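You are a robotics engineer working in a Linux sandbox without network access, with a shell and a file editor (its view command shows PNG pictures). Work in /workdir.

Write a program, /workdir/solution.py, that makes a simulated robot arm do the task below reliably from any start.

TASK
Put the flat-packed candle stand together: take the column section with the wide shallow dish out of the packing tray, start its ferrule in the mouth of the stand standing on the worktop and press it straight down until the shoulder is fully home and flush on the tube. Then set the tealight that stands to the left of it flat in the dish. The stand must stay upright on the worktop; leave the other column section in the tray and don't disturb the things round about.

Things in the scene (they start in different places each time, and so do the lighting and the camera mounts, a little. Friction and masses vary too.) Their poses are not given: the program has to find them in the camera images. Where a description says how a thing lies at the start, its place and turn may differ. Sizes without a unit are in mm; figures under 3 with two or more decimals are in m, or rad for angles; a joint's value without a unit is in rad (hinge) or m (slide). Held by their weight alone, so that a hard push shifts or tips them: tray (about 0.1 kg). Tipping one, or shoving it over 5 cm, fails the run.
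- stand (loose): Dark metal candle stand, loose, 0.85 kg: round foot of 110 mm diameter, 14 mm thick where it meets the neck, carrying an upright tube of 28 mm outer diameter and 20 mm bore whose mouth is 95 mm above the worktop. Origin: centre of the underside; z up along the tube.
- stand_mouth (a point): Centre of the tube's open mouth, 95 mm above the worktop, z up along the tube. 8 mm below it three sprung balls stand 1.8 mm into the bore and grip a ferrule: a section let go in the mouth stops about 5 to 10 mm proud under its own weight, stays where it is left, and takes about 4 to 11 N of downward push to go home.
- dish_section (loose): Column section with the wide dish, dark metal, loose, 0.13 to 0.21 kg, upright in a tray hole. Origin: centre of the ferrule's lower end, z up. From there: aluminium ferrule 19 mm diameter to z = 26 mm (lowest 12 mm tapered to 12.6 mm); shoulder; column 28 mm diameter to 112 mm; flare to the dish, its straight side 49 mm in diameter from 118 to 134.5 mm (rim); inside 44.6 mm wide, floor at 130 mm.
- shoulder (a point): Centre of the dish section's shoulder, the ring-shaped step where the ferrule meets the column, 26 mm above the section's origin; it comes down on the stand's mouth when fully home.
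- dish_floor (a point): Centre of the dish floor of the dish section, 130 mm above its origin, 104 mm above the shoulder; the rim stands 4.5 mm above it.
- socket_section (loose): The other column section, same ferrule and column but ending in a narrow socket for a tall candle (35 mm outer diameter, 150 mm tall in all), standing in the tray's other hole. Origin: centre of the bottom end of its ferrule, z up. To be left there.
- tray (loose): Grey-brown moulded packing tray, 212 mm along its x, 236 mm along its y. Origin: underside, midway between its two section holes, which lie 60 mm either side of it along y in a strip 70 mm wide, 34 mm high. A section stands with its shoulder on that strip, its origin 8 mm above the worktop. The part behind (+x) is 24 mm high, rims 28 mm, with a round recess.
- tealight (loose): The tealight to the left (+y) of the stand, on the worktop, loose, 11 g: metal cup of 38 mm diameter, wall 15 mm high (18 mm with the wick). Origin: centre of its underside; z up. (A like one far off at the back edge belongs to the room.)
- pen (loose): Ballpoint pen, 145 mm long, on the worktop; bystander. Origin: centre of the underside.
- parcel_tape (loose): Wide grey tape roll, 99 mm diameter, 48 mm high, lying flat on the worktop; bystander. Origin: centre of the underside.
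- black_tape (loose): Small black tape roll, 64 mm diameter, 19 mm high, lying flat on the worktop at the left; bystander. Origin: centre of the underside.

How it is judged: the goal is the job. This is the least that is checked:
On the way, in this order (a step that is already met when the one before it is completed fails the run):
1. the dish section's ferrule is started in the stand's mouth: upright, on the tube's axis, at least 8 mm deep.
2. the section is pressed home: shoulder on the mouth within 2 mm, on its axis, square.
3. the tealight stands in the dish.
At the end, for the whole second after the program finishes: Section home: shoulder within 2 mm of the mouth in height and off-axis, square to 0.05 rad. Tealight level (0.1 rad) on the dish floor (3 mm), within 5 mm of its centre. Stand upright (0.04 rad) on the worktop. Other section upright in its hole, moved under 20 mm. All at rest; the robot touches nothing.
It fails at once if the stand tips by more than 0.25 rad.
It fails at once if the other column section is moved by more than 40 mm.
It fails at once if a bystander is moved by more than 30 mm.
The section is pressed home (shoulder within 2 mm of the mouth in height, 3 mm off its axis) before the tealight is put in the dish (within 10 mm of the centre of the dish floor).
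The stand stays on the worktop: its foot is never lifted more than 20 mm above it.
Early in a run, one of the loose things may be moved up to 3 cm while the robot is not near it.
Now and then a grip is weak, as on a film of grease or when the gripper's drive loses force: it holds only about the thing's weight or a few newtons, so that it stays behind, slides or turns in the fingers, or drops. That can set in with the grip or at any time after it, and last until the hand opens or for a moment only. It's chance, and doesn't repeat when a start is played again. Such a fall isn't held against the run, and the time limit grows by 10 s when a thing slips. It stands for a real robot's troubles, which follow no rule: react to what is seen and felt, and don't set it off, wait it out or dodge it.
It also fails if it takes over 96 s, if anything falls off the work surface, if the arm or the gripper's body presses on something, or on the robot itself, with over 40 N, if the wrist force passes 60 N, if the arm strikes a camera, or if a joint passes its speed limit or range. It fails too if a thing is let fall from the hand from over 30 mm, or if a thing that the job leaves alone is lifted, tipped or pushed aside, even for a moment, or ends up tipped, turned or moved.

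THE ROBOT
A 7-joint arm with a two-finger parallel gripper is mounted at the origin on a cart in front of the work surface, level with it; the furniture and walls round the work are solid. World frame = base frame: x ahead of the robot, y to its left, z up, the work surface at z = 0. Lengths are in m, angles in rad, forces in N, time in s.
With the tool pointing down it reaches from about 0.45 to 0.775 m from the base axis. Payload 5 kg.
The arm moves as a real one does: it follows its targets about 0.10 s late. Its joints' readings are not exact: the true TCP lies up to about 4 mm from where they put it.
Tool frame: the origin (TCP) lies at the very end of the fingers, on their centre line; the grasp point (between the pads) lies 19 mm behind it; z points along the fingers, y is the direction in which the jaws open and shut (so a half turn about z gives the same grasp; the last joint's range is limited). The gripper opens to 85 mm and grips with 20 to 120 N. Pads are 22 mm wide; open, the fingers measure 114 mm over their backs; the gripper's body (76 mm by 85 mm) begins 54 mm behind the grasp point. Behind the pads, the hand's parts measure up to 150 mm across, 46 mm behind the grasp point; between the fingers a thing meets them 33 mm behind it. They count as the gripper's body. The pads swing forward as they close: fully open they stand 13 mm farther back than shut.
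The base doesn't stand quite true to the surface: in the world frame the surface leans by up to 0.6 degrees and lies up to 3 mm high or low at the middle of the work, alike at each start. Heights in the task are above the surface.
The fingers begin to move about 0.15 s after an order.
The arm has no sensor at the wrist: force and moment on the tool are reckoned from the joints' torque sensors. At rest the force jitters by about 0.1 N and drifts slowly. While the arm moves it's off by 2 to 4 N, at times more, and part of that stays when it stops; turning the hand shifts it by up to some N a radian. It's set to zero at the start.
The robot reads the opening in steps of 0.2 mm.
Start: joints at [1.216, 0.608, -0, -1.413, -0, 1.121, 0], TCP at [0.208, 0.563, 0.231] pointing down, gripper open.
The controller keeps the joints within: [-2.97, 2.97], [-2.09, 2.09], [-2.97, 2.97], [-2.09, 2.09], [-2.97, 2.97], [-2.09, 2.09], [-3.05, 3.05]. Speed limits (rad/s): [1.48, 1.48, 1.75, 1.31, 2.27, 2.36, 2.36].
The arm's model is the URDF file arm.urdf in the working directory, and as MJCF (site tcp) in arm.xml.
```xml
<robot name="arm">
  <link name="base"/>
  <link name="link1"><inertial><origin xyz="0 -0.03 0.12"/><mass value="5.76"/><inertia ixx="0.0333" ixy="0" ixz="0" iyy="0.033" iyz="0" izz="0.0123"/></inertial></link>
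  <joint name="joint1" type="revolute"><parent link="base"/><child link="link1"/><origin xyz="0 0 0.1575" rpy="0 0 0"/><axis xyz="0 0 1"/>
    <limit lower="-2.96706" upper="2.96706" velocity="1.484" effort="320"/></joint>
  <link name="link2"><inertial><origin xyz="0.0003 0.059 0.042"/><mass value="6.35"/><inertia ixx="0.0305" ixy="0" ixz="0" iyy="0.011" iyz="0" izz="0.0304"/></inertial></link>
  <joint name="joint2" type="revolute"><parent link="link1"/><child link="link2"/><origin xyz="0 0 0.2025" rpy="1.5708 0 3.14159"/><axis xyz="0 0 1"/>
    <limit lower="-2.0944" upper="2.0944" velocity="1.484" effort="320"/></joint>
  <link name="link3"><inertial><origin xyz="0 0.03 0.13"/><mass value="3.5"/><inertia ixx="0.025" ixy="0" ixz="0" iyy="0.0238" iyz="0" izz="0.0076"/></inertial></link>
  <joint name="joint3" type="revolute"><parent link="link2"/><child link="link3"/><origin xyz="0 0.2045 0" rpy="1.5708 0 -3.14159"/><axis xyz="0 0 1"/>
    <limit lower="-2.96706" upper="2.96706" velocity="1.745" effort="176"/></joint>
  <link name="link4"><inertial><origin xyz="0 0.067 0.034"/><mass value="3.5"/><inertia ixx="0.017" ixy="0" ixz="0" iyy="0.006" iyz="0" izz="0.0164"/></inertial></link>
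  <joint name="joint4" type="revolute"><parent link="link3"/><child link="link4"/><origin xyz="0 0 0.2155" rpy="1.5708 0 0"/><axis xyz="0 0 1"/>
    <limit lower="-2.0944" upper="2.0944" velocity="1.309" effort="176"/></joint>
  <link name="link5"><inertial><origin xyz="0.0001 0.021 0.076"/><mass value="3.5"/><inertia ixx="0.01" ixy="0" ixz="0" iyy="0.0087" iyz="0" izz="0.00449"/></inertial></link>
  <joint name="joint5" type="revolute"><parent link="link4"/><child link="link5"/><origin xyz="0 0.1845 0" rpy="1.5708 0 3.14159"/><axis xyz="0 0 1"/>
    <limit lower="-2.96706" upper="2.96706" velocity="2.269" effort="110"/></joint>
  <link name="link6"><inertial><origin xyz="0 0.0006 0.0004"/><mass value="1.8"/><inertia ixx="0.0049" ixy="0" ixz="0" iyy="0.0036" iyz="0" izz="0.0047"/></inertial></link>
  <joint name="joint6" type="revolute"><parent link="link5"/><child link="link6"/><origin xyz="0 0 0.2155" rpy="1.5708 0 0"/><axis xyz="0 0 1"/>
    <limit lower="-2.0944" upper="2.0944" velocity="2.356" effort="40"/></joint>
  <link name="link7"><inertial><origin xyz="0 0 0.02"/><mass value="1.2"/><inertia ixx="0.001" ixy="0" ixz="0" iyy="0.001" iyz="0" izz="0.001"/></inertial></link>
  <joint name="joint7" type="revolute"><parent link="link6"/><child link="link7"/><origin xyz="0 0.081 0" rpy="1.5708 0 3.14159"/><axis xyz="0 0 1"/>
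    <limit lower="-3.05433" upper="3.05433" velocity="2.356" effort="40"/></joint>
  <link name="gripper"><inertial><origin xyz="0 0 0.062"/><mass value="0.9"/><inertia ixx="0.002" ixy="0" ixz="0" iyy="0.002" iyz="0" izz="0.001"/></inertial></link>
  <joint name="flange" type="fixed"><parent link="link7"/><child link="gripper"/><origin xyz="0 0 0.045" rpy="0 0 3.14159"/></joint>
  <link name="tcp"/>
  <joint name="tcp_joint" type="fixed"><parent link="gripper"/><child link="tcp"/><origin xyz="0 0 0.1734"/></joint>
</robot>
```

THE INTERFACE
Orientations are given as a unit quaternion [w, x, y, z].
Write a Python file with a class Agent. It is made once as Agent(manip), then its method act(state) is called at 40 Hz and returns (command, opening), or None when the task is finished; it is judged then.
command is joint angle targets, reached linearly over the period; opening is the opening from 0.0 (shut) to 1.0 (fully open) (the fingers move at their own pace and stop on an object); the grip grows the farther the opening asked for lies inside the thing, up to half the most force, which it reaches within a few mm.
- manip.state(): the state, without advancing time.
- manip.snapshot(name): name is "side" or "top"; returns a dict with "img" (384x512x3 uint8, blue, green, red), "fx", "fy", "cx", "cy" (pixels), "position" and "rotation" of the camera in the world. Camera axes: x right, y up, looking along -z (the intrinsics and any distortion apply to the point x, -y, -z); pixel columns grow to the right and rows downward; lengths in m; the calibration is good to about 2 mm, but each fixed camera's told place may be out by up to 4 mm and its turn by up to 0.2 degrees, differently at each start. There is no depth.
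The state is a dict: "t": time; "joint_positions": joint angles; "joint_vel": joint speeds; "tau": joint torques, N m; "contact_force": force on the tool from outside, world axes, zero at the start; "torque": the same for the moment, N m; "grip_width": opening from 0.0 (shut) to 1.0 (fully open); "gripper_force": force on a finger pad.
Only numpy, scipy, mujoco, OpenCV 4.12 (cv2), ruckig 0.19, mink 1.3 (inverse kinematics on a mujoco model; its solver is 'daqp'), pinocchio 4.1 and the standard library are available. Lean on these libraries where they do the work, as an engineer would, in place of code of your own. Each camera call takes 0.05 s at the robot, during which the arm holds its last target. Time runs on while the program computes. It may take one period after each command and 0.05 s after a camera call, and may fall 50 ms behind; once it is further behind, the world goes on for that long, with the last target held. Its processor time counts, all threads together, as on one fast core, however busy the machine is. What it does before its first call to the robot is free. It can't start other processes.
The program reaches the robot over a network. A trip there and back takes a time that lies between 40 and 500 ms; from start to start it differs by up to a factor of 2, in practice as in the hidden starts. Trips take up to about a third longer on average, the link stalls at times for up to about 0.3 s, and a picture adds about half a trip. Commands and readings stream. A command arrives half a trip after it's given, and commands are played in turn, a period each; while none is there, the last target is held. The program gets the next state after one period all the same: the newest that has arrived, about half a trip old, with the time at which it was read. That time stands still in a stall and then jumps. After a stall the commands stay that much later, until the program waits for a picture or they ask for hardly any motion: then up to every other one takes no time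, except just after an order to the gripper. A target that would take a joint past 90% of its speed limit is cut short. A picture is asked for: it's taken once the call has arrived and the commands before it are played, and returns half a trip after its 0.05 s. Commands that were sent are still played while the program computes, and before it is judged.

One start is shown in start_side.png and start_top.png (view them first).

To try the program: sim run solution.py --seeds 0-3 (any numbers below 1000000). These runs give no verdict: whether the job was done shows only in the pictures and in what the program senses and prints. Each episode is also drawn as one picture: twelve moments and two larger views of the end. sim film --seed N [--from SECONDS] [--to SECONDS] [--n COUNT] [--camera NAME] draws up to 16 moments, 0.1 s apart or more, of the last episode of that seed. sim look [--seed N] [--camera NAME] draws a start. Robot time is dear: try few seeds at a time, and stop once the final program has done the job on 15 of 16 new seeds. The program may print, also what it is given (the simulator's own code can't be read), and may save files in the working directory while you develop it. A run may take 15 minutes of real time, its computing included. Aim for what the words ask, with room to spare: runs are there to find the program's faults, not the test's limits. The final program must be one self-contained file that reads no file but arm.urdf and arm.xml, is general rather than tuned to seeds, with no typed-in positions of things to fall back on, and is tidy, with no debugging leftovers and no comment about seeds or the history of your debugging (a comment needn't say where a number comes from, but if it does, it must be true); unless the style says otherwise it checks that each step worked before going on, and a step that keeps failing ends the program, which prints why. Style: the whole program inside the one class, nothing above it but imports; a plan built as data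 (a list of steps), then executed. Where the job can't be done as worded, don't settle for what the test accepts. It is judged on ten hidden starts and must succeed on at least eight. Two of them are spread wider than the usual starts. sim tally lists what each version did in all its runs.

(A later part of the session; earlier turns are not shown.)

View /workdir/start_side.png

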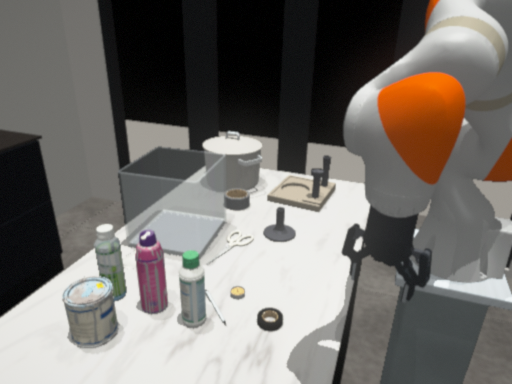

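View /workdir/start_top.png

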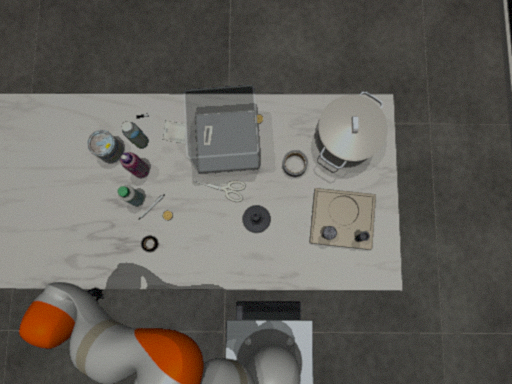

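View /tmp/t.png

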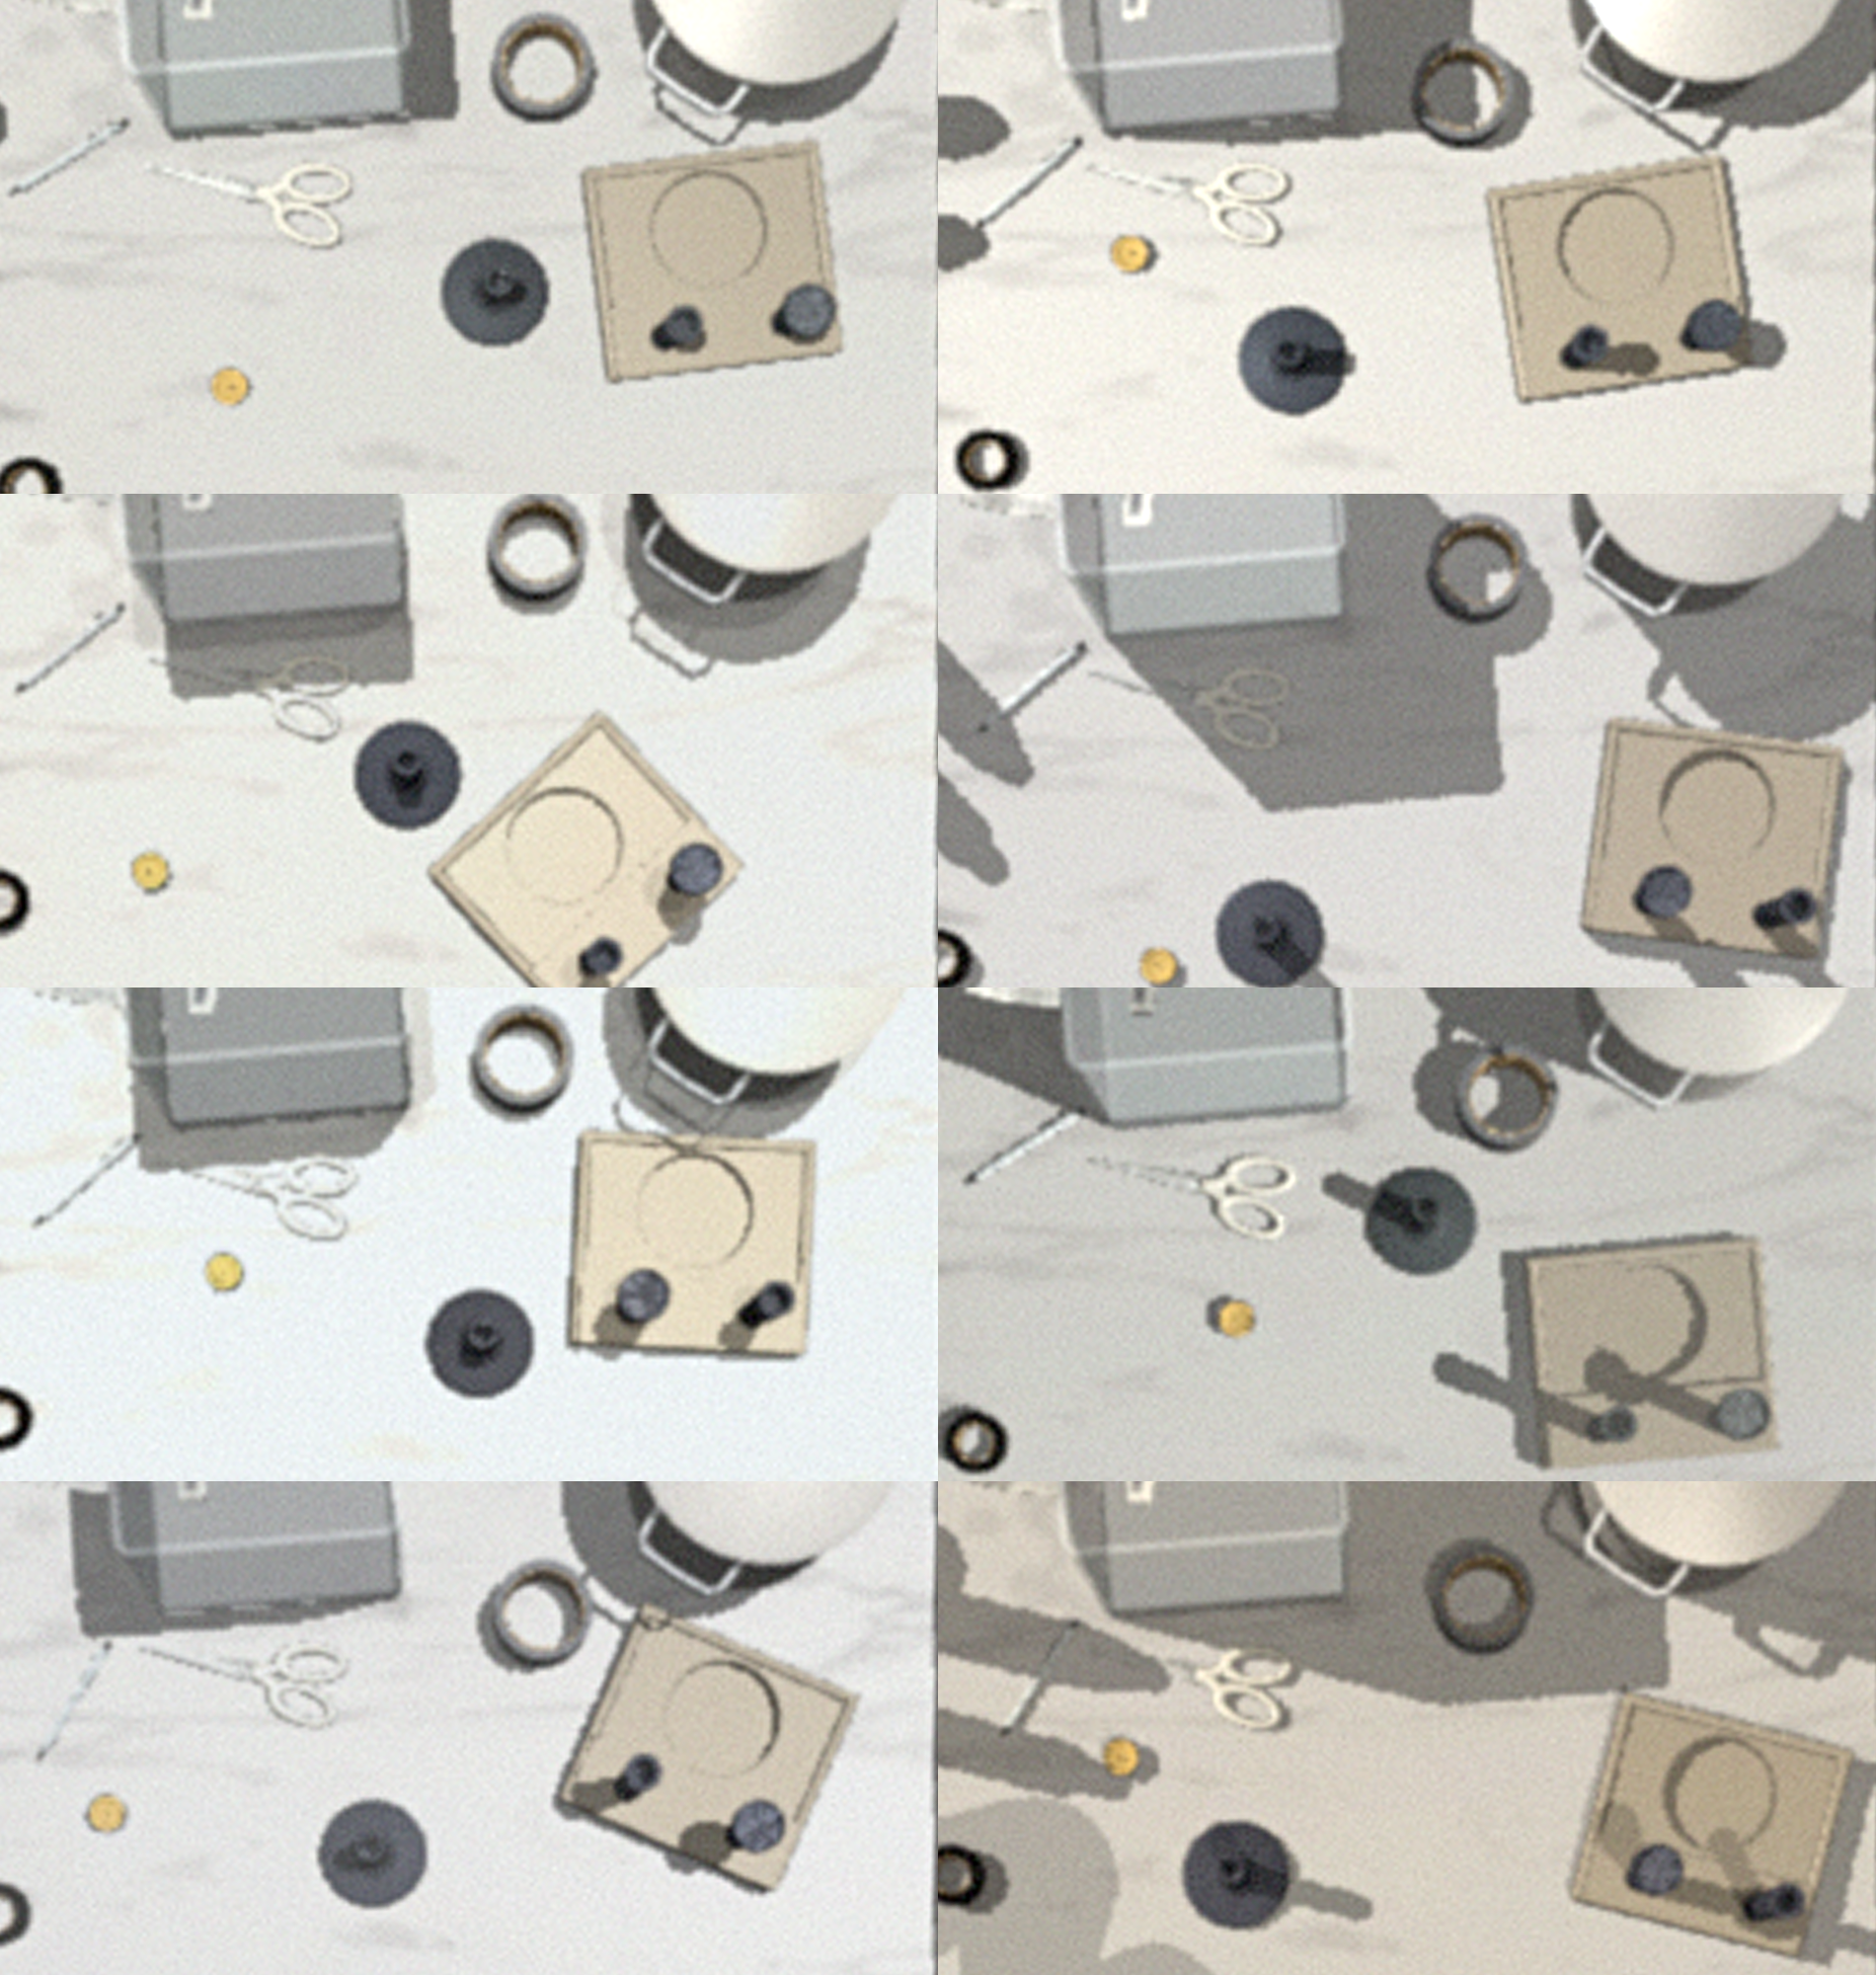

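```bash
cd /workdir; cat > dev/vis.py <<'E'
import numpy as np, cv2, pickle, time
from scipy.spatial.transform import Rotation
from scipy.optimize import least_squares
class V:
    CELL=0.003
    def prep(s,c):
        c=dict(c); c['R']=Rotation.from_quat(c['rotation'],scalar_first=True).as_matrix(); c['f']=c['img'].astype(np.float32); return c
    def sample(s,c,P):
        p=(P-c['position'])@c['R']
        u=c['cx']-c['fx']*p[...,0]/p[...,2]; v=c['cy']+c['fy']*p[...,1]/p[...,2]
        return cv2.remap(c['f'],u.astype(np.float32),v.astype(np.float32),cv2.INTER_LINEAR)
    def grid(s):
        return np.stack(np.meshgrid(np.arange(.22,.9,s.CELL),np.arange(-.65,.65,s.CELL),indexing='ij'),-1)
    def scores(s,c,r,z,w):
        g=s.grid()
        f=np.log(s.sample(c,np.dstack([g,np.full(g.shape[:2],z)]))+10)@np.float32(w)
        f=cv2.GaussianBlur(f,(0,0),.8)
        def sh(d): return cv2.warpAffine(f,np.float32([[1,0,-d[1]/s.CELL],[0,1,-d[0]/s.CELL]]),f.shape[::-1],borderMode=cv2.BORDER_REPLICATE)
        U=[np.array([np.cos(a),np.sin(a)]) for a in np.arange(16)*np.pi/8]
        st=np.stack([np.minimum(sh(u*(r-.005)),sh(u*r*.4))-sh(u*(r+.006)) for u in U],-1)
        sc=np.sort(st,-1)[...,2:10].mean(-1)
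        rr=np.linalg.norm(g,axis=-1)
        sc[(rr<.36)|(rr>.8)|(g[...,0]<.3)]=-1
        return sc
    def peaks(s,sc,n=5):
        g=s.grid()
        m=(sc==cv2.dilate(sc,np.ones((11,11))))&(sc>0)
        o=np.argsort(-sc[m])[:n]
        return list(zip(sc[m][o],g[m][o]))
    def fit(s,c,xy,r,z0,z1,w=None):
        a=np.arange(48)*np.pi/24; U=np.stack([np.cos(a),np.sin(a)],-1)
        d=np.linspace(-.007,.007,15)
        for _ in range(3):
            z=np.where(U@(xy-c['position'][:2])>0,z1,z0)
            P=np.dstack([xy+U[:,None]*(r+d)[None,:,None],np.repeat(z[:,None],len(d),1)])
            col=s.sample(c,P)
            if w is not None: col=col@np.float32(w)[:,None]
            i,o=col[:,:2].mean(1),col[:,-2:].mean(1)
            k=np.linalg.norm(i-o,axis=1)+1e-6
            al=np.einsum('ijk,ik->ij',col-o[:,None],i-o)/k[:,None]**2
            e=(np.clip(al,0,1).mean(1)-.5)*.015
            wt=np.minimum(k/np.percentile(k,70),1)
            A=np.c_[U,np.ones(len(U))]
            res=least_squares(lambda p:wt*(A@p-e),np.zeros(3),loss='cauchy',f_scale=.0006)
            xy=xy+res.x[:2]
        return xy,res.x[2],np.mean((np.abs(A@res.x-e)<.001)&(wt>.4))
if __name__=='__main__':
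    v=V(); np.set_printoptions(precision=4,suppress=True)
    nom=pickle.load(open('dev/data/s0.pkl','rb'))['top'][0]
    import os
    for sd in range(24):
        if os.path.exists(f'dev/data/s{sd}.pkl'): D=pickle.load(open(f'dev/data/s{sd}.pkl','rb')); c=D['top'][0]
        else: D=None; c=dict(nom,img=cv2.imread(f'dev/looks/top_{sd}.png'))
        c=v.prep(c); t=time.time()
        print(sd)
        for n,r,z0,z1,w,w2 in (('stand',.055,0,.005,(0,-.5,-.5),None),('dish',.0245,.126,.1425,(2,-1,-2),None),('socket',.0175,.13,.158,(2,-1,-2),None),('tea',.018,.014,.014,(-1,.5,.5),(-1,.5,.5))):
            pk=v.peaks(v.scores(c,r,(z0+z1)/2,w),3)
            f=v.fit(c,pk[0][1],r,z0,z1,w2)
            ex=''
            if D and n in('stand','tea'):
                f2=v.fit(v.prep(D['side'][0]),f[0],r,z0,z1,w2); ex=f'side {(f2[0]-f[0])*1e3} {f2[1]*1e3:.1f} {f2[2]:.2f}'
            print('  ',n,' '.join(f'{a:.2f}{np.round(b,2)}' for a,b in pk),'fit',f[0],f'{f[1]*1e3:.1f} {f[2]:.2f}',ex)
    print(time.time()-t)
E
python dev/vis.py
```

```text
0
   stand 0.67[ 0.55 -0.05] 0.04[0.78 0.04] 0.04[ 0.51 -0.2 ] fit [ 0.5535 -0.0506] -0.7 0.98 side [-6.005   9.7728] -0.6 0.73
   dish 0.65[ 0.5  -0.21] 0.63[ 0.52 -0.33] 0.41[0.59 0.45] fit [ 0.4996 -0.216 ] -2.0 0.42 
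   socket 0.75[ 0.5  -0.21] 0.45[0.61 0.52] 0.44[ 0.73 -0.25] fit [ 0.4996 -0.2142] 1.6 0.44 
   tea 0.44[0.46 0.22] 0.05[ 0.5  -0.38] 0.05[ 0.5  -0.35] fit [0.4577 0.2167] -0.5 1.00 side [-6.4644 14.0719] -1.5 0.96
1
   stand 0.70[0.62 0.03] 0.06[ 0.56 -0.39] 0.04[ 0.52 -0.26] fit [0.6203 0.0254] -0.3 0.96 
   dish 0.86[ 0.51 -0.26] 0.54[0.6 0.5] 0.40[0.58 0.53] fit [ 0.5082 -0.262 ] 0.1 0.81 
   socket 0.93[ 0.54 -0.38] 0.77[ 0.53 -0.36] 0.45[ 0.5  -0.24] fit [ 0.5388 -0.379 ] -1.4 0.65 
   tea 0.47[0.51 0.26] 0.06[ 0.53 -0.43] 0.04[ 0.49 -0.27] fit [0.5064 0.2571] -0.8 1.00 
2
   stand 0.73[0.48 0.09] 0.08[ 0.5  -0.35] 0.06[ 0.49 -0.18] fit [0.4848 0.0905] -0.2 0.90 side [-0.5402  9.8989] -0.8 0.77
   dish 0.83[ 0.5 -0.3] 0.55[0.59 0.48] 0.54[ 0.48 -0.19] fit [ 0.5029 -0.3064] -0.2 0.48 
   socket 0.91[ 0.48 -0.18] 0.58[ 0.5  -0.29] 0.50[ 0.72 -0.29] fit [ 0.4801 -0.1867] 1.1 0.52 
   tea 0.45[0.59 0.25] 0.07[ 0.49 -0.35] 0.05[ 0.48 -0.32] fit [0.5911 0.2545] -0.6 1.00 side [-2.5139 11.5876] -1.5 0.96
3
   stand 0.72[ 0.55 -0.07] 0.02[ 0.59 -0.54] 0.02[ 0.53 -0.42] fit [ 0.5539 -0.0719] -1.1 1.00 
   dish 0.63[0.6  0.48] 0.62[ 0.51 -0.38] 0.58[ 0.5  -0.25] fit [0.596  0.4841] 2.4 0.50 
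   socket 0.86[ 0.49 -0.24] 0.65[ 0.5  -0.35] 0.57[ 0.77 -0.2 ] fit [ 0.4957 -0.2452] -1.1 0.54 
   tea 0.43[0.56 0.33] 0.06[ 0.49 -0.43] 0.04[ 0.49 -0.39] fit [0.5564 0.3328] -0.8 1.00 
4
   stand 0.68[ 0.62 -0.03] 0.05[ 0.75 -0.22] 0.03[ 0.5 -0.3] fit [ 0.621 -0.029] -0.6 1.00 
   dish 0.77[ 0.48 -0.27] 0.70[0.56 0.5 ] 0.47[ 0.48 -0.38] fit [ 0.4831 -0.2646] 0.7 0.71 
   socket 0.89[ 0.47 -0.36] 0.80[ 0.48 -0.39] 0.50[0.57 0.49] fit [ 0.4722 -0.3664] -1.0 0.54 
   tea 0.44[0.48 0.17] 0.10[ 0.46 -0.43] 0.04[ 0.65 -0.43] fit [0.4845 0.1706] -0.8 1.00 
5
   stand 0.64[0.56 0.01] 0.05[ 0.42 -0.38] 0.03[ 0.37 -0.38] fit [0.5605 0.0087] -1.5 1.00 
   dish 0.71[ 0.39 -0.36] 0.69[0.58 0.49] 0.37[ 0.39 -0.24] fit [ 0.3872 -0.3637] -0.7 0.58 
   socket 0.78[ 0.39 -0.24] 0.51[ 0.76 -0.18] 0.51[0.58 0.48] fit [ 0.3919 -0.2457] -1.6 0.71 
   tea 0.47[0.45 0.21] 0.06[ 0.36 -0.41] 0.05[ 0.41 -0.23] fit [0.4509 0.2091] -0.9 1.00 
6
   stand 0.57[0.49 0.1 ] 0.05[0.75 0.1 ] 0.04[0.75 0.26] fit [0.4898 0.1041] -1.1 0.98 
   dish 0.63[ 0.48 -0.2 ] 0.49[0.61 0.49] 0.24[0.3  0.62] fit [ 0.4826 -0.1947] 0.0 0.71 
   socket 0.71[ 0.49 -0.08] 0.49[0.3  0.62] 0.35[ 0.74 -0.23] fit [ 0.486  -0.0765] -1.3 0.71 
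   tea 0.36[0.45 0.41] 0.05[ 0.47 -0.24] 0.04[ 0.47 -0.08] fit [0.4462 0.411 ] -0.9 1.00 
7
   stand 0.77[0.64 0.01] 0.07[0.76 0.12] 0.04[ 0.77 -0.23] fit [0.6418 0.0056] -0.4 1.00 
   dish 0.83[ 0.48 -0.25] 0.72[0.6  0.52] 0.42[ 0.5  -0.36] fit [ 0.4847 -0.2488] 0.5 0.71 
   socket 0.98[ 0.5  -0.34] 0.96[ 0.5  -0.37] 0.56[ 0.78 -0.17] fit [ 0.4987 -0.3414] -1.3 0.54 
   tea 0.45[0.6  0.34] 0.08[ 0.49 -0.41] 0.04[ 0.47 -0.25] fit [0.6011 0.3426] -0.6 1.00 
8
   stand 0.70[0.51 0.11] 0.04[ 0.76 -0.21] 0.03[ 0.47 -0.23] fit [0.5085 0.112 ] -1.0 1.00 
   dish 0.84[ 0.44 -0.22] 0.67[0.57 0.5 ] 0.33[ 0.74 -0.21] fit [ 0.4362 -0.2202] 0.3 0.71 
   socket 0.96[ 0.4  -0.11] 0.49[0.56 0.5 ] 0.48[ 0.43 -0.21] fit [ 0.3992 -0.108 ] -0.7 0.60 
   tea 0.46[0.5  0.35] 0.06[ 0.43 -0.27] 0.06[ 0.79 -0.09] fit [0.4951 0.3504] -1.0 1.00 
9
   stand 0.77[0.57 0.04] 0.11[0.59 0.54] 0.07[ 0.73 -0.3 ] fit [0.5648 0.0376] -0.7 1.00 side [-5.7461 11.8795] -0.6 0.73
   dish 0.81[ 0.46 -0.23] 0.58[0.59 0.48] 0.32[ 0.37 -0.14] fit [ 0.456  -0.2316] -0.1 0.69 
   socket 1.05[ 0.37 -0.14] 0.54[ 0.75 -0.21] 0.52[ 0.73 -0.24] fit [ 0.3736 -0.1432] -0.9 0.56 
   tea 0.44[0.47 0.3 ] 0.04[ 0.43 -0.24] 0.04[ 0.47 -0.29] fit [0.4671 0.296 ] -0.9 1.00 side [-5.8081 14.8456] -1.4 0.96
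10
   stand 0.56[0.5  0.01] 0.03[ 0.42 -0.22] 0.02[ 0.77 -0.19] fit [0.4998 0.0079] -1.3 1.00 
   dish 0.67[ 0.43 -0.23] 0.44[0.58 0.51] 0.36[ 0.43 -0.2 ] fit [ 0.4291 -0.228 ] -0.8 0.73 
   socket 0.81[ 0.47 -0.34] 0.44[ 0.75 -0.2 ] 0.42[ 0.77 -0.17] fit [ 0.4677 -0.3423] -1.8 0.60 
   tea 0.37[0.54 0.23] 0.03[ 0.45 -0.36] 0.03[ 0.46 -0.39] fit [0.5423 0.2257] -0.9 1.00 
11
   stand 0.70[0.4  0.11] 0.09[ 0.43 -0.26] 0.04[0.38 0.08] fit [0.4035 0.1138] -0.1 0.81 side [11.4844  0.6898] -0.1 0.79
   dish 0.86[ 0.43 -0.26] 0.49[0.58 0.48] 0.46[ 0.41 -0.37] fit [ 0.435  -0.2601] -0.1 0.65 
   socket 0.80[ 0.42 -0.38] 0.63[ 0.41 -0.36] 0.56[ 0.74 -0.21] fit [ 0.4201 -0.3787] -1.5 0.48 
   tea 0.45[0.37 0.23] 0.07[ 0.4  -0.42] 0.04[ 0.41 -0.27] fit [0.3716 0.2258] -0.6 1.00 side [11.796   5.2379] -1.9 1.00
12
   stand 0.74[0.52 0.11] 0.06[ 0.53 -0.2 ] 0.04[ 0.76 -0.2 ] fit [0.517  0.1114] -1.4 1.00 
   dish 0.84[ 0.51 -0.2 ] 0.73[0.6 0.5] 0.45[ 0.48 -0.31] fit [ 0.515  -0.2052] -0.4 0.67 
   socket 0.92[ 0.48 -0.32] 0.56[ 0.71 -0.27] 0.56[ 0.75 -0.19] fit [ 0.4789 -0.317 ] -1.6 0.69 
   tea 0.43[0.47 0.33] 0.04[ 0.45 -0.36] 0.03[ 0.49 -0.22] fit [0.4726 0.3259] -0.9 1.00 
13
   stand 0.60[0.59 0.07] 0.06[ 0.55 -0.13] 0.03[ 0.52 -0.17] fit [0.5858 0.0679] -0.4 0.94 
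   dish 0.58[ 0.53 -0.14] 0.45[0.6  0.48] 0.44[ 0.47 -0.24] fit [ 0.5283 -0.1425] 0.1 0.67 
   socket 0.66[ 0.47 -0.25] 0.42[ 0.76 -0.24] 0.30[0.61 0.48] fit [ 0.4693 -0.2471] -1.4 0.60 
   tea 0.40[0.53 0.26] 0.02[ 0.47 -0.3 ] 0.02[ 0.7  -0.19] fit [0.5331 0.2597] -0.4 1.00 
14
   stand 0.77[ 0.44 -0.05] 0.08[ 0.44 -0.23] 0.05[ 0.45 -0.38] fit [ 0.4423 -0.054 ] -0.4 0.98 
   dish 0.78[ 0.44 -0.24] 0.51[ 0.42 -0.35] 0.47[0.57 0.49] fit [ 0.4366 -0.2389] 0.3 0.67 
   socket 0.99[ 0.41 -0.36] 0.72[ 0.41 -0.34] 0.55[ 0.75 -0.19] fit [ 0.4115 -0.3573] -1.4 0.60 
   tea 0.44[0.56 0.4 ] 0.05[ 0.39 -0.4 ] 0.03[ 0.41 -0.24] fit [0.5571 0.3975] -0.8 1.00 
15
   stand 0.55[0.51 0.06] 0.07[ 0.77 -0.22] 0.06[ 0.47 -0.23] fit [0.5124 0.0562] -0.4 0.96 
   dish 0.52[0.59 0.49] 0.42[ 0.47 -0.24] 0.30[ 0.42 -0.34] fit [0.5901 0.4913] 2.4 0.67 
   socket 0.60[ 0.42 -0.35] 0.48[ 0.42 -0.33] 0.41[ 0.73 -0.28] fit [ 0.4233 -0.3487] -1.1 0.71 
   tea 0.36[0.42 0.2 ] 0.08[ 0.43 -0.33] 0.06[ 0.46 -0.21] fit [0.414  0.2035] -0.7 1.00 
16
   stand 0.77[ 0.49 -0.03] 0.08[0.72 0.27] 0.08[0.74 0.09] fit [ 0.4891 -0.0356] -0.5 1.00 side [ 3.5176 -0.1871] -0.4 0.92
   dish 0.79[ 0.52 -0.18] 0.65[0.58 0.48] 0.50[ 0.51 -0.3 ] fit [ 0.5192 -0.1823] 0.0 0.73 
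   socket 0.99[ 0.51 -0.3 ] 0.52[ 0.75 -0.21] 0.49[ 0.52 -0.19] fit [ 0.5126 -0.3019] -1.1 0.71 
   tea 0.45[0.56 0.22] 0.05[ 0.5  -0.34] 0.04[ 0.5 -0.2] fit [0.56   0.2221] -0.7 1.00 side [3.0254 5.4314] -1.0 1.00
17
   stand 0.66[0.57 0.03] 0.05[0.76 0.09] 0.04[ 0.41 -0.17] fit [0.5746 0.0261] -0.3 0.98 
   dish 0.69[ 0.41 -0.18] 0.39[ 0.43 -0.29] 0.33[0.6  0.49] fit [ 0.4055 -0.1803] 0.3 0.71 
   socket 0.70[ 0.44 -0.3 ] 0.32[0.6  0.48] 0.28[ 0.69 -0.09] fit [ 0.441  -0.2961] -1.3 0.62 
   tea 0.40[0.43 0.32] 0.04[ 0.43 -0.35] 0.03[ 0.4  -0.23] fit [0.4269 0.3161] -0.7 1.00 
18
   stand 0.65[ 0.57 -0.02] 0.12[0.33 0.5 ] 0.04[ 0.46 -0.21] fit [ 0.5715 -0.0192] -1.3 1.00 
   dish 0.89[ 0.45 -0.22] 0.69[ 0.47 -0.33] 0.57[0.6  0.46] fit [ 0.452  -0.2215] 1.3 0.65 
   socket 0.78[ 0.48 -0.34] 0.49[ 0.76 -0.2 ] 0.48[0.61 0.51] fit [ 0.4741 -0.335 ] 1.3 0.48 
   tea 0.43[0.41 0.16] 0.07[ 0.46 -0.39] 0.05[ 0.46 -0.37] fit [0.4129 0.1629] -0.8 1.00 
19
   stand 0.59[0.52 0.1 ] 0.03[ 0.77 -0.2 ] 0.02[0.74 0.11] fit [0.5189 0.1004] -1.3 1.00 
   dish 0.75[ 0.45 -0.12] 0.51[ 0.51 -0.21] 0.49[0.58 0.49] fit [ 0.4465 -0.122 ] -0.8 0.65 
   socket 0.77[ 0.51 -0.22] 0.52[ 0.76 -0.18] 0.50[ 0.74 -0.22] fit [ 0.506  -0.2219] -1.1 0.65 
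   tea 0.37[0.47 0.21] 0.05[ 0.51 -0.27] 0.04[ 0.49 -0.24] fit [0.4726 0.2042] -1.0 1.00 
20
   stand 0.63[ 0.61 -0.04] 0.05[0.62 0.  ] 0.04[ 0.42 -0.24] fit [ 0.6133 -0.0391] -0.1 0.73 side [ 6.9296 -0.5959] 0.0 0.71
   dish 0.45[ 0.41 -0.33] 0.28[ 0.6 -0. ] 0.24[ 0.62 -0.01] fit [ 0.4107 -0.3328] 0.4 0.67 
   socket 0.48[ 0.4  -0.21] 0.39[ 0.45 -0.06] 0.37[0.6  0.51] fit [ 0.3997 -0.2141] -1.8 0.54 
   tea 0.44[0.51 0.15] 0.04[ 0.77 -0.13] 0.03[ 0.39 -0.38] fit [0.513  0.1473] -0.6 0.94 side [6.1984 4.5027] -0.9 1.00
21
   stand 0.62[0.47 0.07] 0.07[ 0.75 -0.23] 0.06[ 0.47 -0.3 ] fit [0.4726 0.0725] -0.5 0.96 side [-9.015   0.5588] -0.8 0.79
   dish 0.85[ 0.49 -0.29] 0.43[0.59 0.48] 0.41[ 0.53 -0.18] fit [ 0.4866 -0.2904] 0.0 0.79 
   socket 0.89[ 0.54 -0.18] 0.48[ 0.73 -0.24] 0.46[ 0.75 -0.21] fit [ 0.5348 -0.1807] -1.6 0.67 
   tea 0.37[0.51 0.34] 0.05[ 0.46 -0.32] 0.04[ 0.46 -0.3 ] fit [0.5126 0.3398] -0.7 1.00 side [-10.7681   4.1341] -1.1 1.00
22
   stand 0.61[ 0.53 -0.01] 0.07[ 0.76 -0.25] 0.03[ 0.74 -0.22] fit [ 0.5305 -0.0064] -1.2 1.00 
   dish 0.84[ 0.36 -0.21] 0.66[0.58 0.48] 0.55[ 0.37 -0.33] fit [ 0.3647 -0.216 ] 0.8 0.77 
   socket 0.91[ 0.38 -0.33] 0.50[0.58 0.48] 0.43[ 0.71 -0.23] fit [ 0.3752 -0.3309] 0.2 0.67 
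   tea 0.46[0.49 0.3 ] 0.07[ 0.36 -0.38] 0.06[ 0.36 -0.35] fit [0.492 0.304] -0.8 1.00 
23
   stand 0.70[0.45 0.15] 0.09[ 0.42 -0.42] 0.08[ 0.46 -0.24] fit [0.4512 0.1469] -0.0 0.85 side [-1.8244  4.7435] -0.2 0.83
   dish 0.87[ 0.45 -0.25] 0.53[ 0.41 -0.36] 0.44[0.59 0.48] fit [ 0.4442 -0.2526] -0.0 0.69 
   socket 0.77[ 0.42 -0.37] 0.70[ 0.41 -0.35] 0.44[0.61 0.52] fit [ 0.4149 -0.3675] -1.2 0.65 
   tea 0.45[0.57 0.26] 0.07[ 0.39 -0.41] 0.04[ 0.42 -0.25] fit [0.5686 0.2633] -0.8 0.94 side [-3.5511  8.3344] -1.8 1.00
0.2736177444458008
```

```bash
cd /workdir; cat > dev/v2.py <<'E'
import sys; sys.path.insert(0,'dev')
from vis import *
import os
v=V(); nom=pickle.load(open('dev/data/s0.pkl','rb'))['top'][0]
ctr={0:(.51,-.27),2:(.49,-.25),3:(.5,-.31),15:(.45,-.29),18:(.46,-.28),20:(.4,-.27),23:(.43,-.31),5:(.39,-.3),22:(.37,-.27),13:(.5,-.2)}
rows=[]
for sd,p in ctr.items():
    c=pickle.load(open(f'dev/data/s{sd}.pkl','rb'))['top'][0] if os.path.exists(f'dev/data/s{sd}.pkl') else dict(nom,img=cv2.imread(f'dev/looks/top_{sd}.png'))
    c=v.prep(c)
    X,Y=np.meshgrid(p[0]-np.arange(-.06,.06,.0006),p[1]-np.arange(-.11,.11,.0006),indexing='ij')
    im=v.sample(c,np.dstack([X,Y,0*X+.14]))
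    L=np.log(im+10)
    def g(f,a,b): return np.repeat(np.clip((f-a)/(b-a)*255,0,255)[...,None],3,2)
    rows.append(np.hstack([np.clip(im*1.5,0,255),g(L[...,0]-L[...,2],-.4,.3),g(im[...,0]-im[...,2],-40,20),g(im[...,0]-1.3*im[...,2],-80,10),g(L@np.array([2,-1,-2]),-6,-3.5)]))
cv2.imwrite('/tmp/t.png',np.vstack(rows).astype(np.uint8))
E
python dev/v2.py
```

View /tmp/t.png

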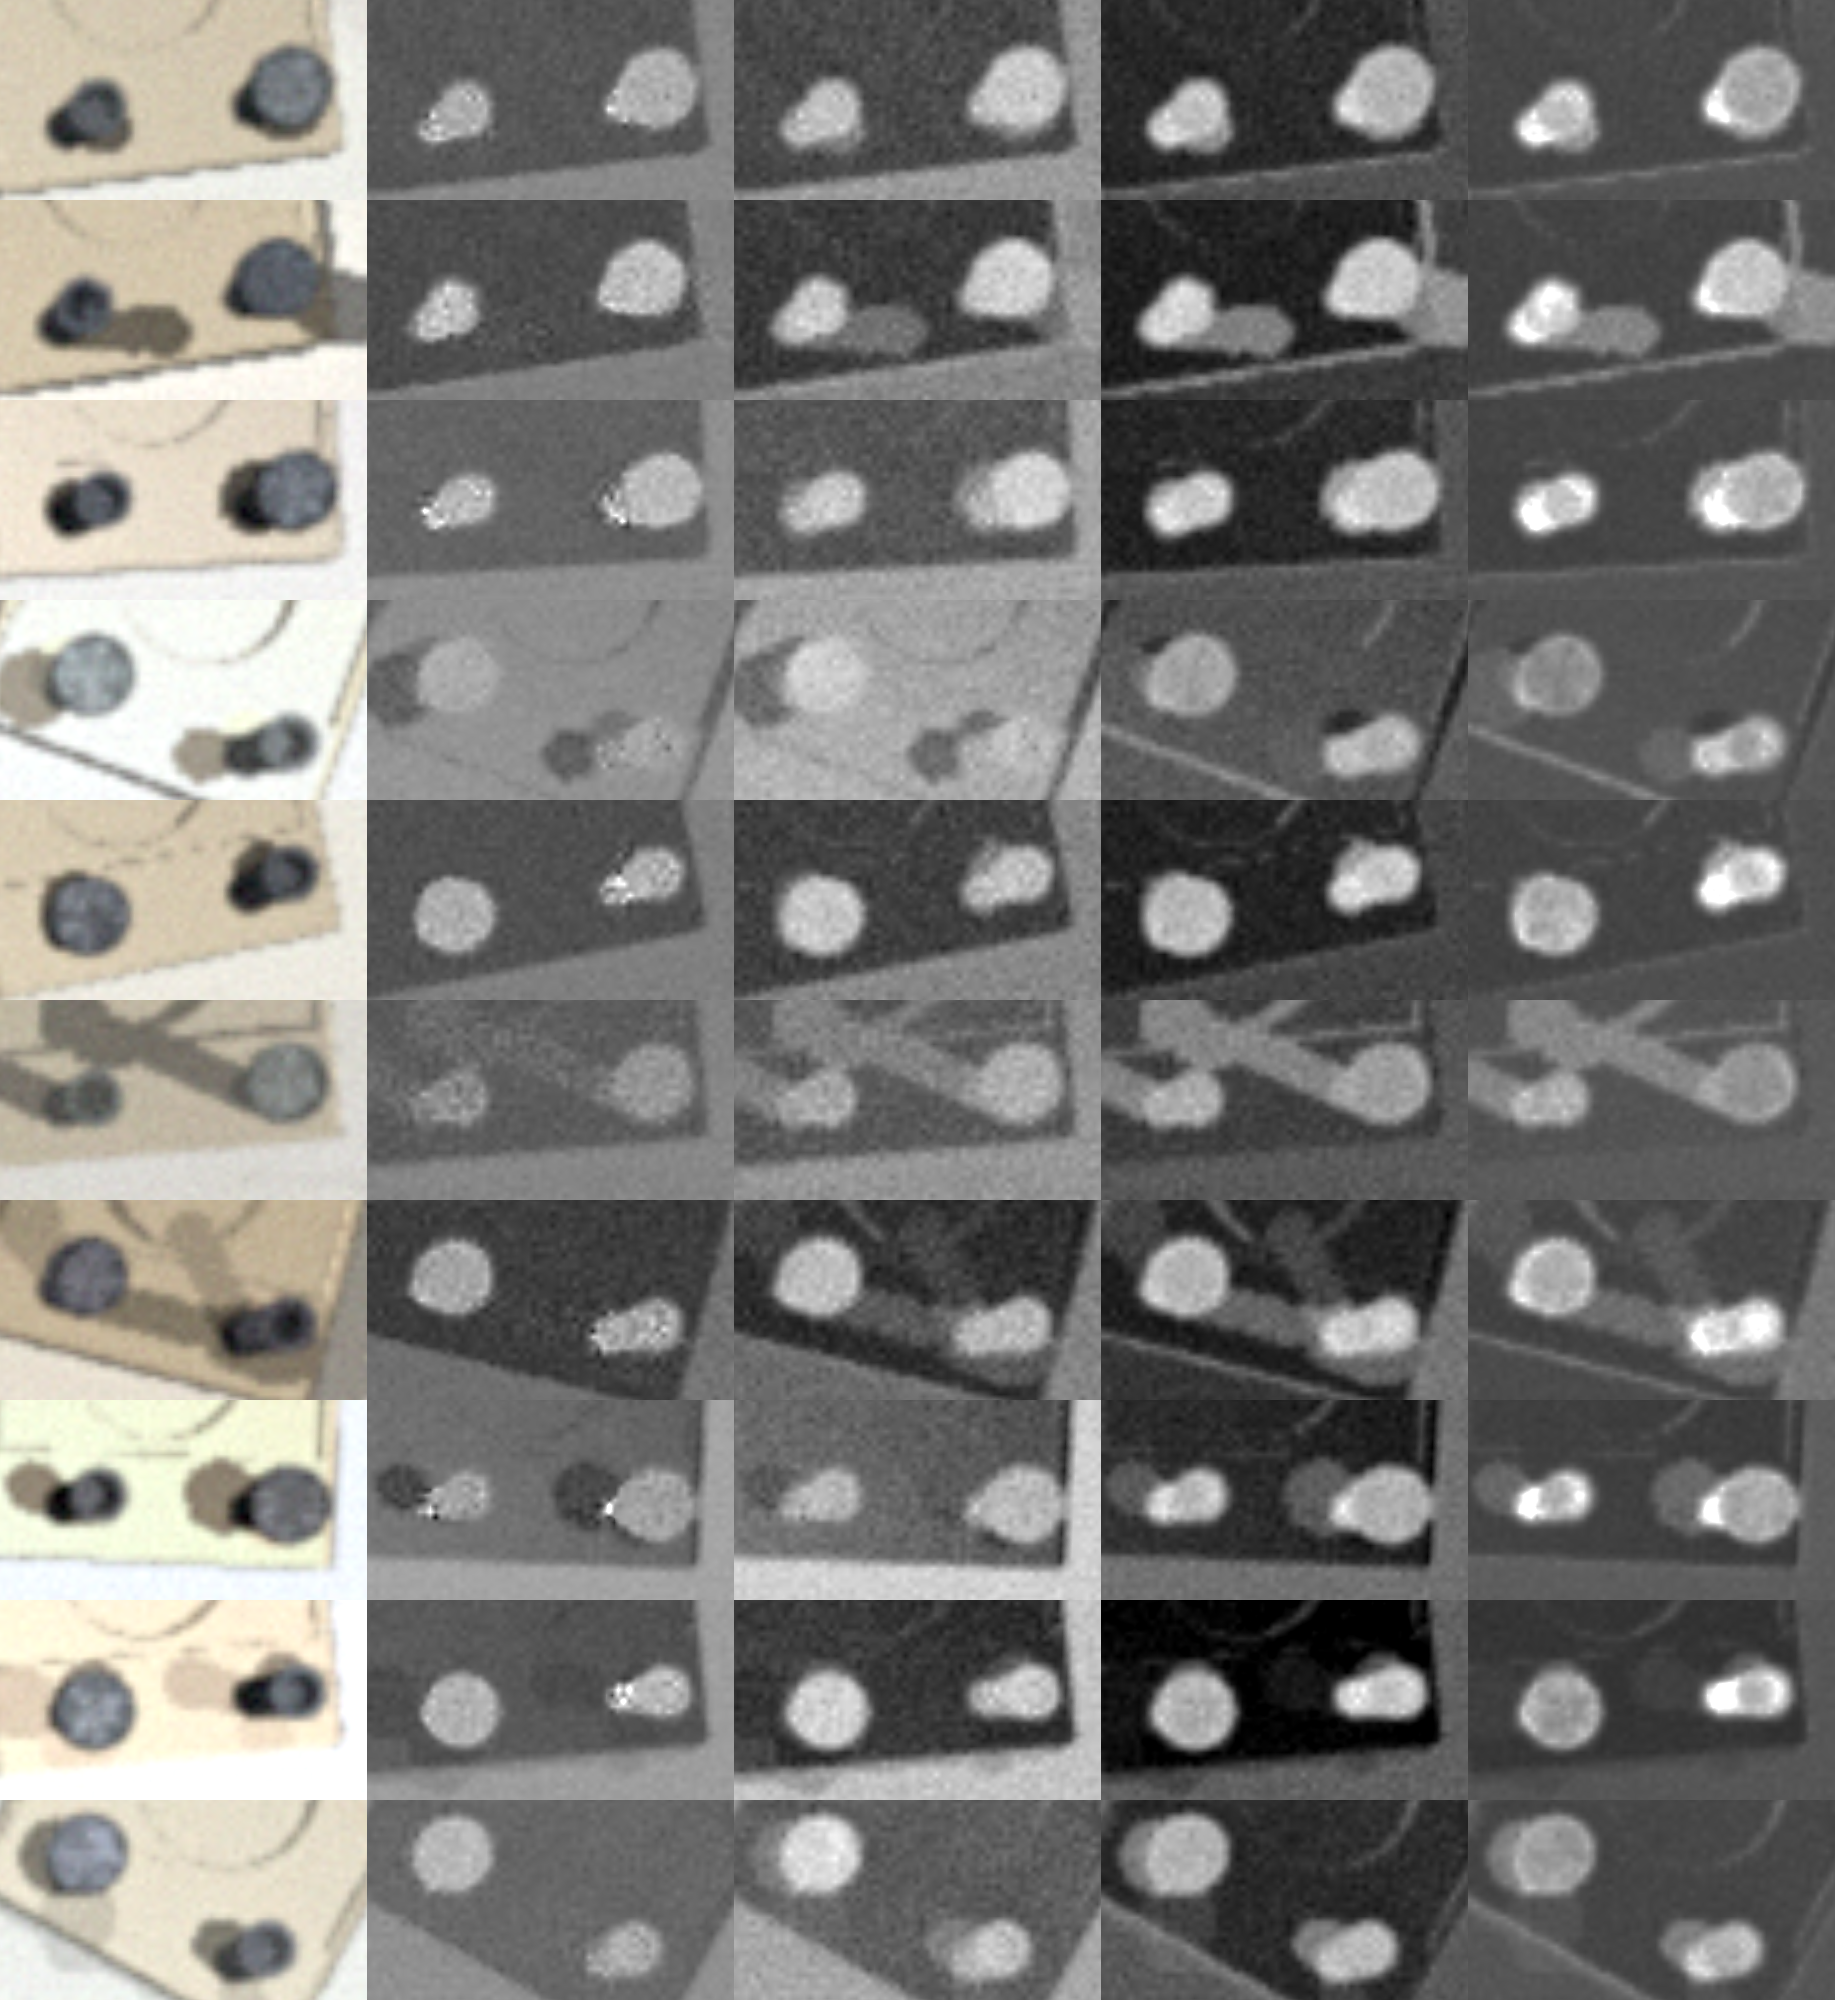

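```bash
cd /workdir; cat > dev/v3.py <<'E'
import sys; sys.path.insert(0,'dev')
from vis import *
import os, itertools
class W(V):
    SH={'dish':[(.034,.014),(.12,.014),(.126,.0245),(.1425,.0245)],'socket':[(.034,.014),(.12,.014),(.126,.0175),(.158,.0175)],
        'stand':[(0,.055),(.004,.055),(.014,.022),(.03,.014),(.095,.014)],'tea':[(.014,.018),(.015,.018)]}
    def discs(s,c,xy,prof,h):
        z,r=np.array(prof).T
        zz=np.union1d(z,np.arange(z[0],z[-1],.008)); rr=np.interp(zz,z,r)
        k=(c['position'][2]-h)/(c['position'][2]-zz)
        return c['position'][:2]+(xy-c['position'][:2])*k[:,None],rr*k
    def match(s,c,xy,prof,w):
        h=prof[-1][0]; st=.0015
        C,R=s.discs(c,xy,prof,h)
        d=np.arange(-50,51)*st
        g=xy+np.stack(np.meshgrid(d,d,indexing='ij'),-1)
        f=s.sample(c,np.dstack([g,np.full(g.shape[:2],h)]))@np.float32(w)
        gi=g[14:-14,14:-14]
        sd=(np.linalg.norm(gi[:,:,None]-C,axis=-1)-R).min(-1)
        T=np.clip(.5-sd/.006,0,1).astype(np.float32)
        m=cv2.matchTemplate(f,T,cv2.TM_CCOEFF_NORMED,mask=(sd<.012).astype(np.float32))
        i=np.unravel_index(m.argmax(),m.shape)
        return m.max(),xy+(np.array(i)-14)*st
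    def fit2(s,c,xy,prof,w):
        h=prof[-1][0]
        a=np.arange(48)*np.pi/24; U0=np.stack([np.cos(a),np.sin(a)],-1)
        d=np.linspace(-.006,.006,13)
        for _ in range(3):
            C,R=s.discs(c,xy,prof,h)
            P=(C[:,None]+R[:,None,None]*U0).reshape(-1,2); U=np.tile(U0,(len(C),1))
            keep=(np.linalg.norm(P[:,None]-C,axis=-1)-R).min(1)>-1e-6
            P,U=P[keep],U[keep]
            Q=P[:,None]+U[:,None]*d[:,None]
            f=s.sample(c,np.dstack([Q,np.full(Q.shape[:2],h)]))@np.float32(w)
            i,o=f[:,:2].mean(1),f[:,-2:].mean(1)
            k=np.maximum(i-o,1e-3)
            e=(np.clip((f-o[:,None])/k[:,None],0,1).mean(1)-.5)*.013
            wt=np.minimum(k/np.percentile(k,70),1)
            A=np.c_[U,np.ones(len(U))]
            res=least_squares(lambda p:wt*(A@p-e),np.zeros(3),loss='cauchy',f_scale=.0006)
            xy=xy+res.x[:2]
        return xy,res.x[2],np.mean((np.abs(A@res.x-e)<.001)&(wt>.3))
v=W(); nom=pickle.load(open('dev/data/s0.pkl','rb'))['top'][0]; np.set_printoptions(precision=4,suppress=True)
w=(1,0,-1.3)
for sd in range(24):
    c=pickle.load(open(f'dev/data/s{sd}.pkl','rb'))['top'][0] if os.path.exists(f'dev/data/s{sd}.pkl') else dict(nom,img=cv2.imread(f'dev/looks/top_{sd}.png'))
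    c=v.prep(c);t=time.time()
    pk=v.peaks(v.scores(c,.02,.14,(2,-1,-2)),8)
    D=[v.match(c,p,v.SH['dish'],w) for _,p in pk]; S=[v.match(c,p,v.SH['socket'],w) for _,p in pk]
    pr=sorted([(a[0]+b[0],a,b) for a in D for b in S if abs(np.linalg.norm(a[1]-b[1])-.12)<.015],key=lambda x:-x[0])
    b=pr[0]; alt=[p for p in pr if np.linalg.norm(p[1][1]-b[1][1])>.03]
    f=v.fit2(c,b[1][1],v.SH['dish'],w); g=v.fit2(c,b[2][1],v.SH['socket'],w); f0=v.fit(c,b[1][1],.0245,.126,.1425)
    print(sd,f'{b[1][0]:.2f} {b[2][0]:.2f} sum {b[0]:.2f} alt {alt[0][0] if alt else 0:.2f}',f[0],f'{f[1]*1e3:.1f} {f[2]:.2f} | {g[2]:.2f} dist {np.linalg.norm(f[0]-g[0])*1e3:.1f}',(f[0]-b[1][1])*1e3,(f[0]-f0[0])*1e3,round(time.time()-t,2))
E
python dev/v3.py
```

```text
0 0.96 0.93 sum 1.89 alt 1.67 [ 0.5189 -0.3357] -0.9 0.75 | 0.81 dist 120.0 [ 1.9319 -0.6786] [ 3.4407 -1.8969] 0.61
1 0.90 0.90 sum 1.80 alt 1.53 [ 0.5082 -0.2621] -0.7 0.79 | 0.90 dist 120.3 [ 0.2328 -0.5827] [ 0.0465 -0.0914] 0.43
2 0.89 0.91 sum 1.80 alt 1.60 [ 0.5037 -0.3069] -1.2 0.88 | 0.89 dist 119.4 [0.2492 1.1107] [ 0.8177 -0.4576] 0.7
3 0.92 0.94 sum 1.85 alt 1.64 [ 0.506  -0.3769] -0.4 0.89 | 0.73 dist 118.2 [-0.4517 -1.4139] [0.0705 1.6993] 0.42
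4 0.96 0.91 sum 1.87 alt 1.58 [ 0.4837 -0.2654] -0.5 0.84 | 0.91 dist 120.1 [ 1.1985 -0.8616] [ 0.6067 -0.7616] 0.45
5 0.88 0.93 sum 1.81 alt 1.58 [ 0.3878 -0.3647] -1.3 0.83 | 0.95 dist 118.3 [-0.1985 -1.243 ] [ 0.6567 -1.0354] 0.45
6 0.94 0.92 sum 1.86 alt 1.52 [ 0.4829 -0.1948] -0.8 0.97 | 0.97 dist 117.6 [0.3939 0.7243] [ 0.2738 -0.1082] 0.38
7 0.92 0.89 sum 1.82 alt 1.54 [ 0.4851 -0.2489] -0.4 0.93 | 0.54 dist 119.6 [-0.4399 -0.8926] [ 0.3734 -0.0724] 0.41
8 0.96 0.97 sum 1.93 alt 1.59 [ 0.4368 -0.2215] -1.0 0.88 | 1.00 dist 118.1 [-0.7238 -0.5407] [ 0.5884 -1.362 ] 0.41
9 0.90 0.92 sum 1.82 alt 1.50 [ 0.4564 -0.2321] -1.1 0.95 | 0.95 dist 120.0 [ 0.9101 -0.6324] [ 0.4592 -0.4875] 0.49
10 0.88 0.89 sum 1.76 alt 1.47 [ 0.4293 -0.2276] -1.1 0.93 | 0.78 dist 117.7 [-0.6554 -2.0918] [0.26   0.3877] 0.41
11 0.95 0.89 sum 1.84 alt 1.55 [ 0.4355 -0.2603] -0.8 0.94 | 0.93 dist 119.7 [ 0.9607 -0.3491] [ 0.5041 -0.2698] 0.47
12 0.91 0.91 sum 1.83 alt 1.58 [ 0.5152 -0.2055] -1.0 0.93 | 0.88 dist 117.8 [-0.2723 -1.0004] [ 0.2576 -0.3265] 0.42
13 0.93 0.89 sum 1.82 alt 1.58 [ 0.5284 -0.1422] -0.7 0.80 | 0.79 dist 120.4 [ 0.8542 -2.1887] [0.0084 0.3965] 0.4
14 0.89 0.90 sum 1.79 alt 1.51 [ 0.4367 -0.2399] -0.9 0.88 | 0.83 dist 120.2 [-0.794  -0.8922] [ 0.1193 -0.982 ] 0.43
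15 0.96 0.95 sum 1.91 alt 1.60 [ 0.4659 -0.2365] -0.6 0.88 | 0.95 dist 122.1 [-0.1474 -0.5395] [ 0.309  -0.7881] 0.39
16 0.92 0.93 sum 1.84 alt 1.56 [ 0.5191 -0.1827] -0.7 0.91 | 0.97 dist 120.2 [ 0.6219 -0.7395] [-0.0294 -0.4228] 0.4
17 0.88 0.89 sum 1.77 alt 1.47 [ 0.4056 -0.1806] -0.4 0.91 | 0.66 dist 120.7 [ 1.126  -0.1432] [ 0.1522 -0.3343] 0.41
18 0.96 0.91 sum 1.88 alt 1.64 [ 0.4512 -0.2244] -1.1 0.70 | 0.71 dist 119.2 [-1.2832 -1.8917] [-0.7499 -2.8421] 0.43
19 0.90 0.89 sum 1.78 alt 1.57 [ 0.4465 -0.121 ] -0.8 0.73 | 0.89 dist 119.1 [ 0.0237 -2.0272] [0.0698 0.9375] 0.51
20 0.91 0.83 sum 1.74 alt 1.41 [ 0.4105 -0.3326] -0.6 0.71 | 0.81 dist 119.8 [-0.0154 -0.6194] [-0.1994  0.1765] 0.4
21 0.92 0.91 sum 1.83 alt 1.56 [ 0.487  -0.2907] -0.9 0.88 | 0.91 dist 119.9 [-0.0319 -0.6692] [ 0.3908 -0.2983] 0.4
22 0.98 0.93 sum 1.91 alt 1.61 [ 0.3646 -0.2173] -0.8 0.95 | 0.92 dist 118.3 [-0.8846 -0.8356] [-0.1249 -1.2915] 0.39
23 0.95 0.89 sum 1.83 alt 1.59 [ 0.4447 -0.2528] -0.9 0.88 | 0.81 dist 119.2 [-0.2843 -0.3241] [ 0.4874 -0.1839] 0.42
```

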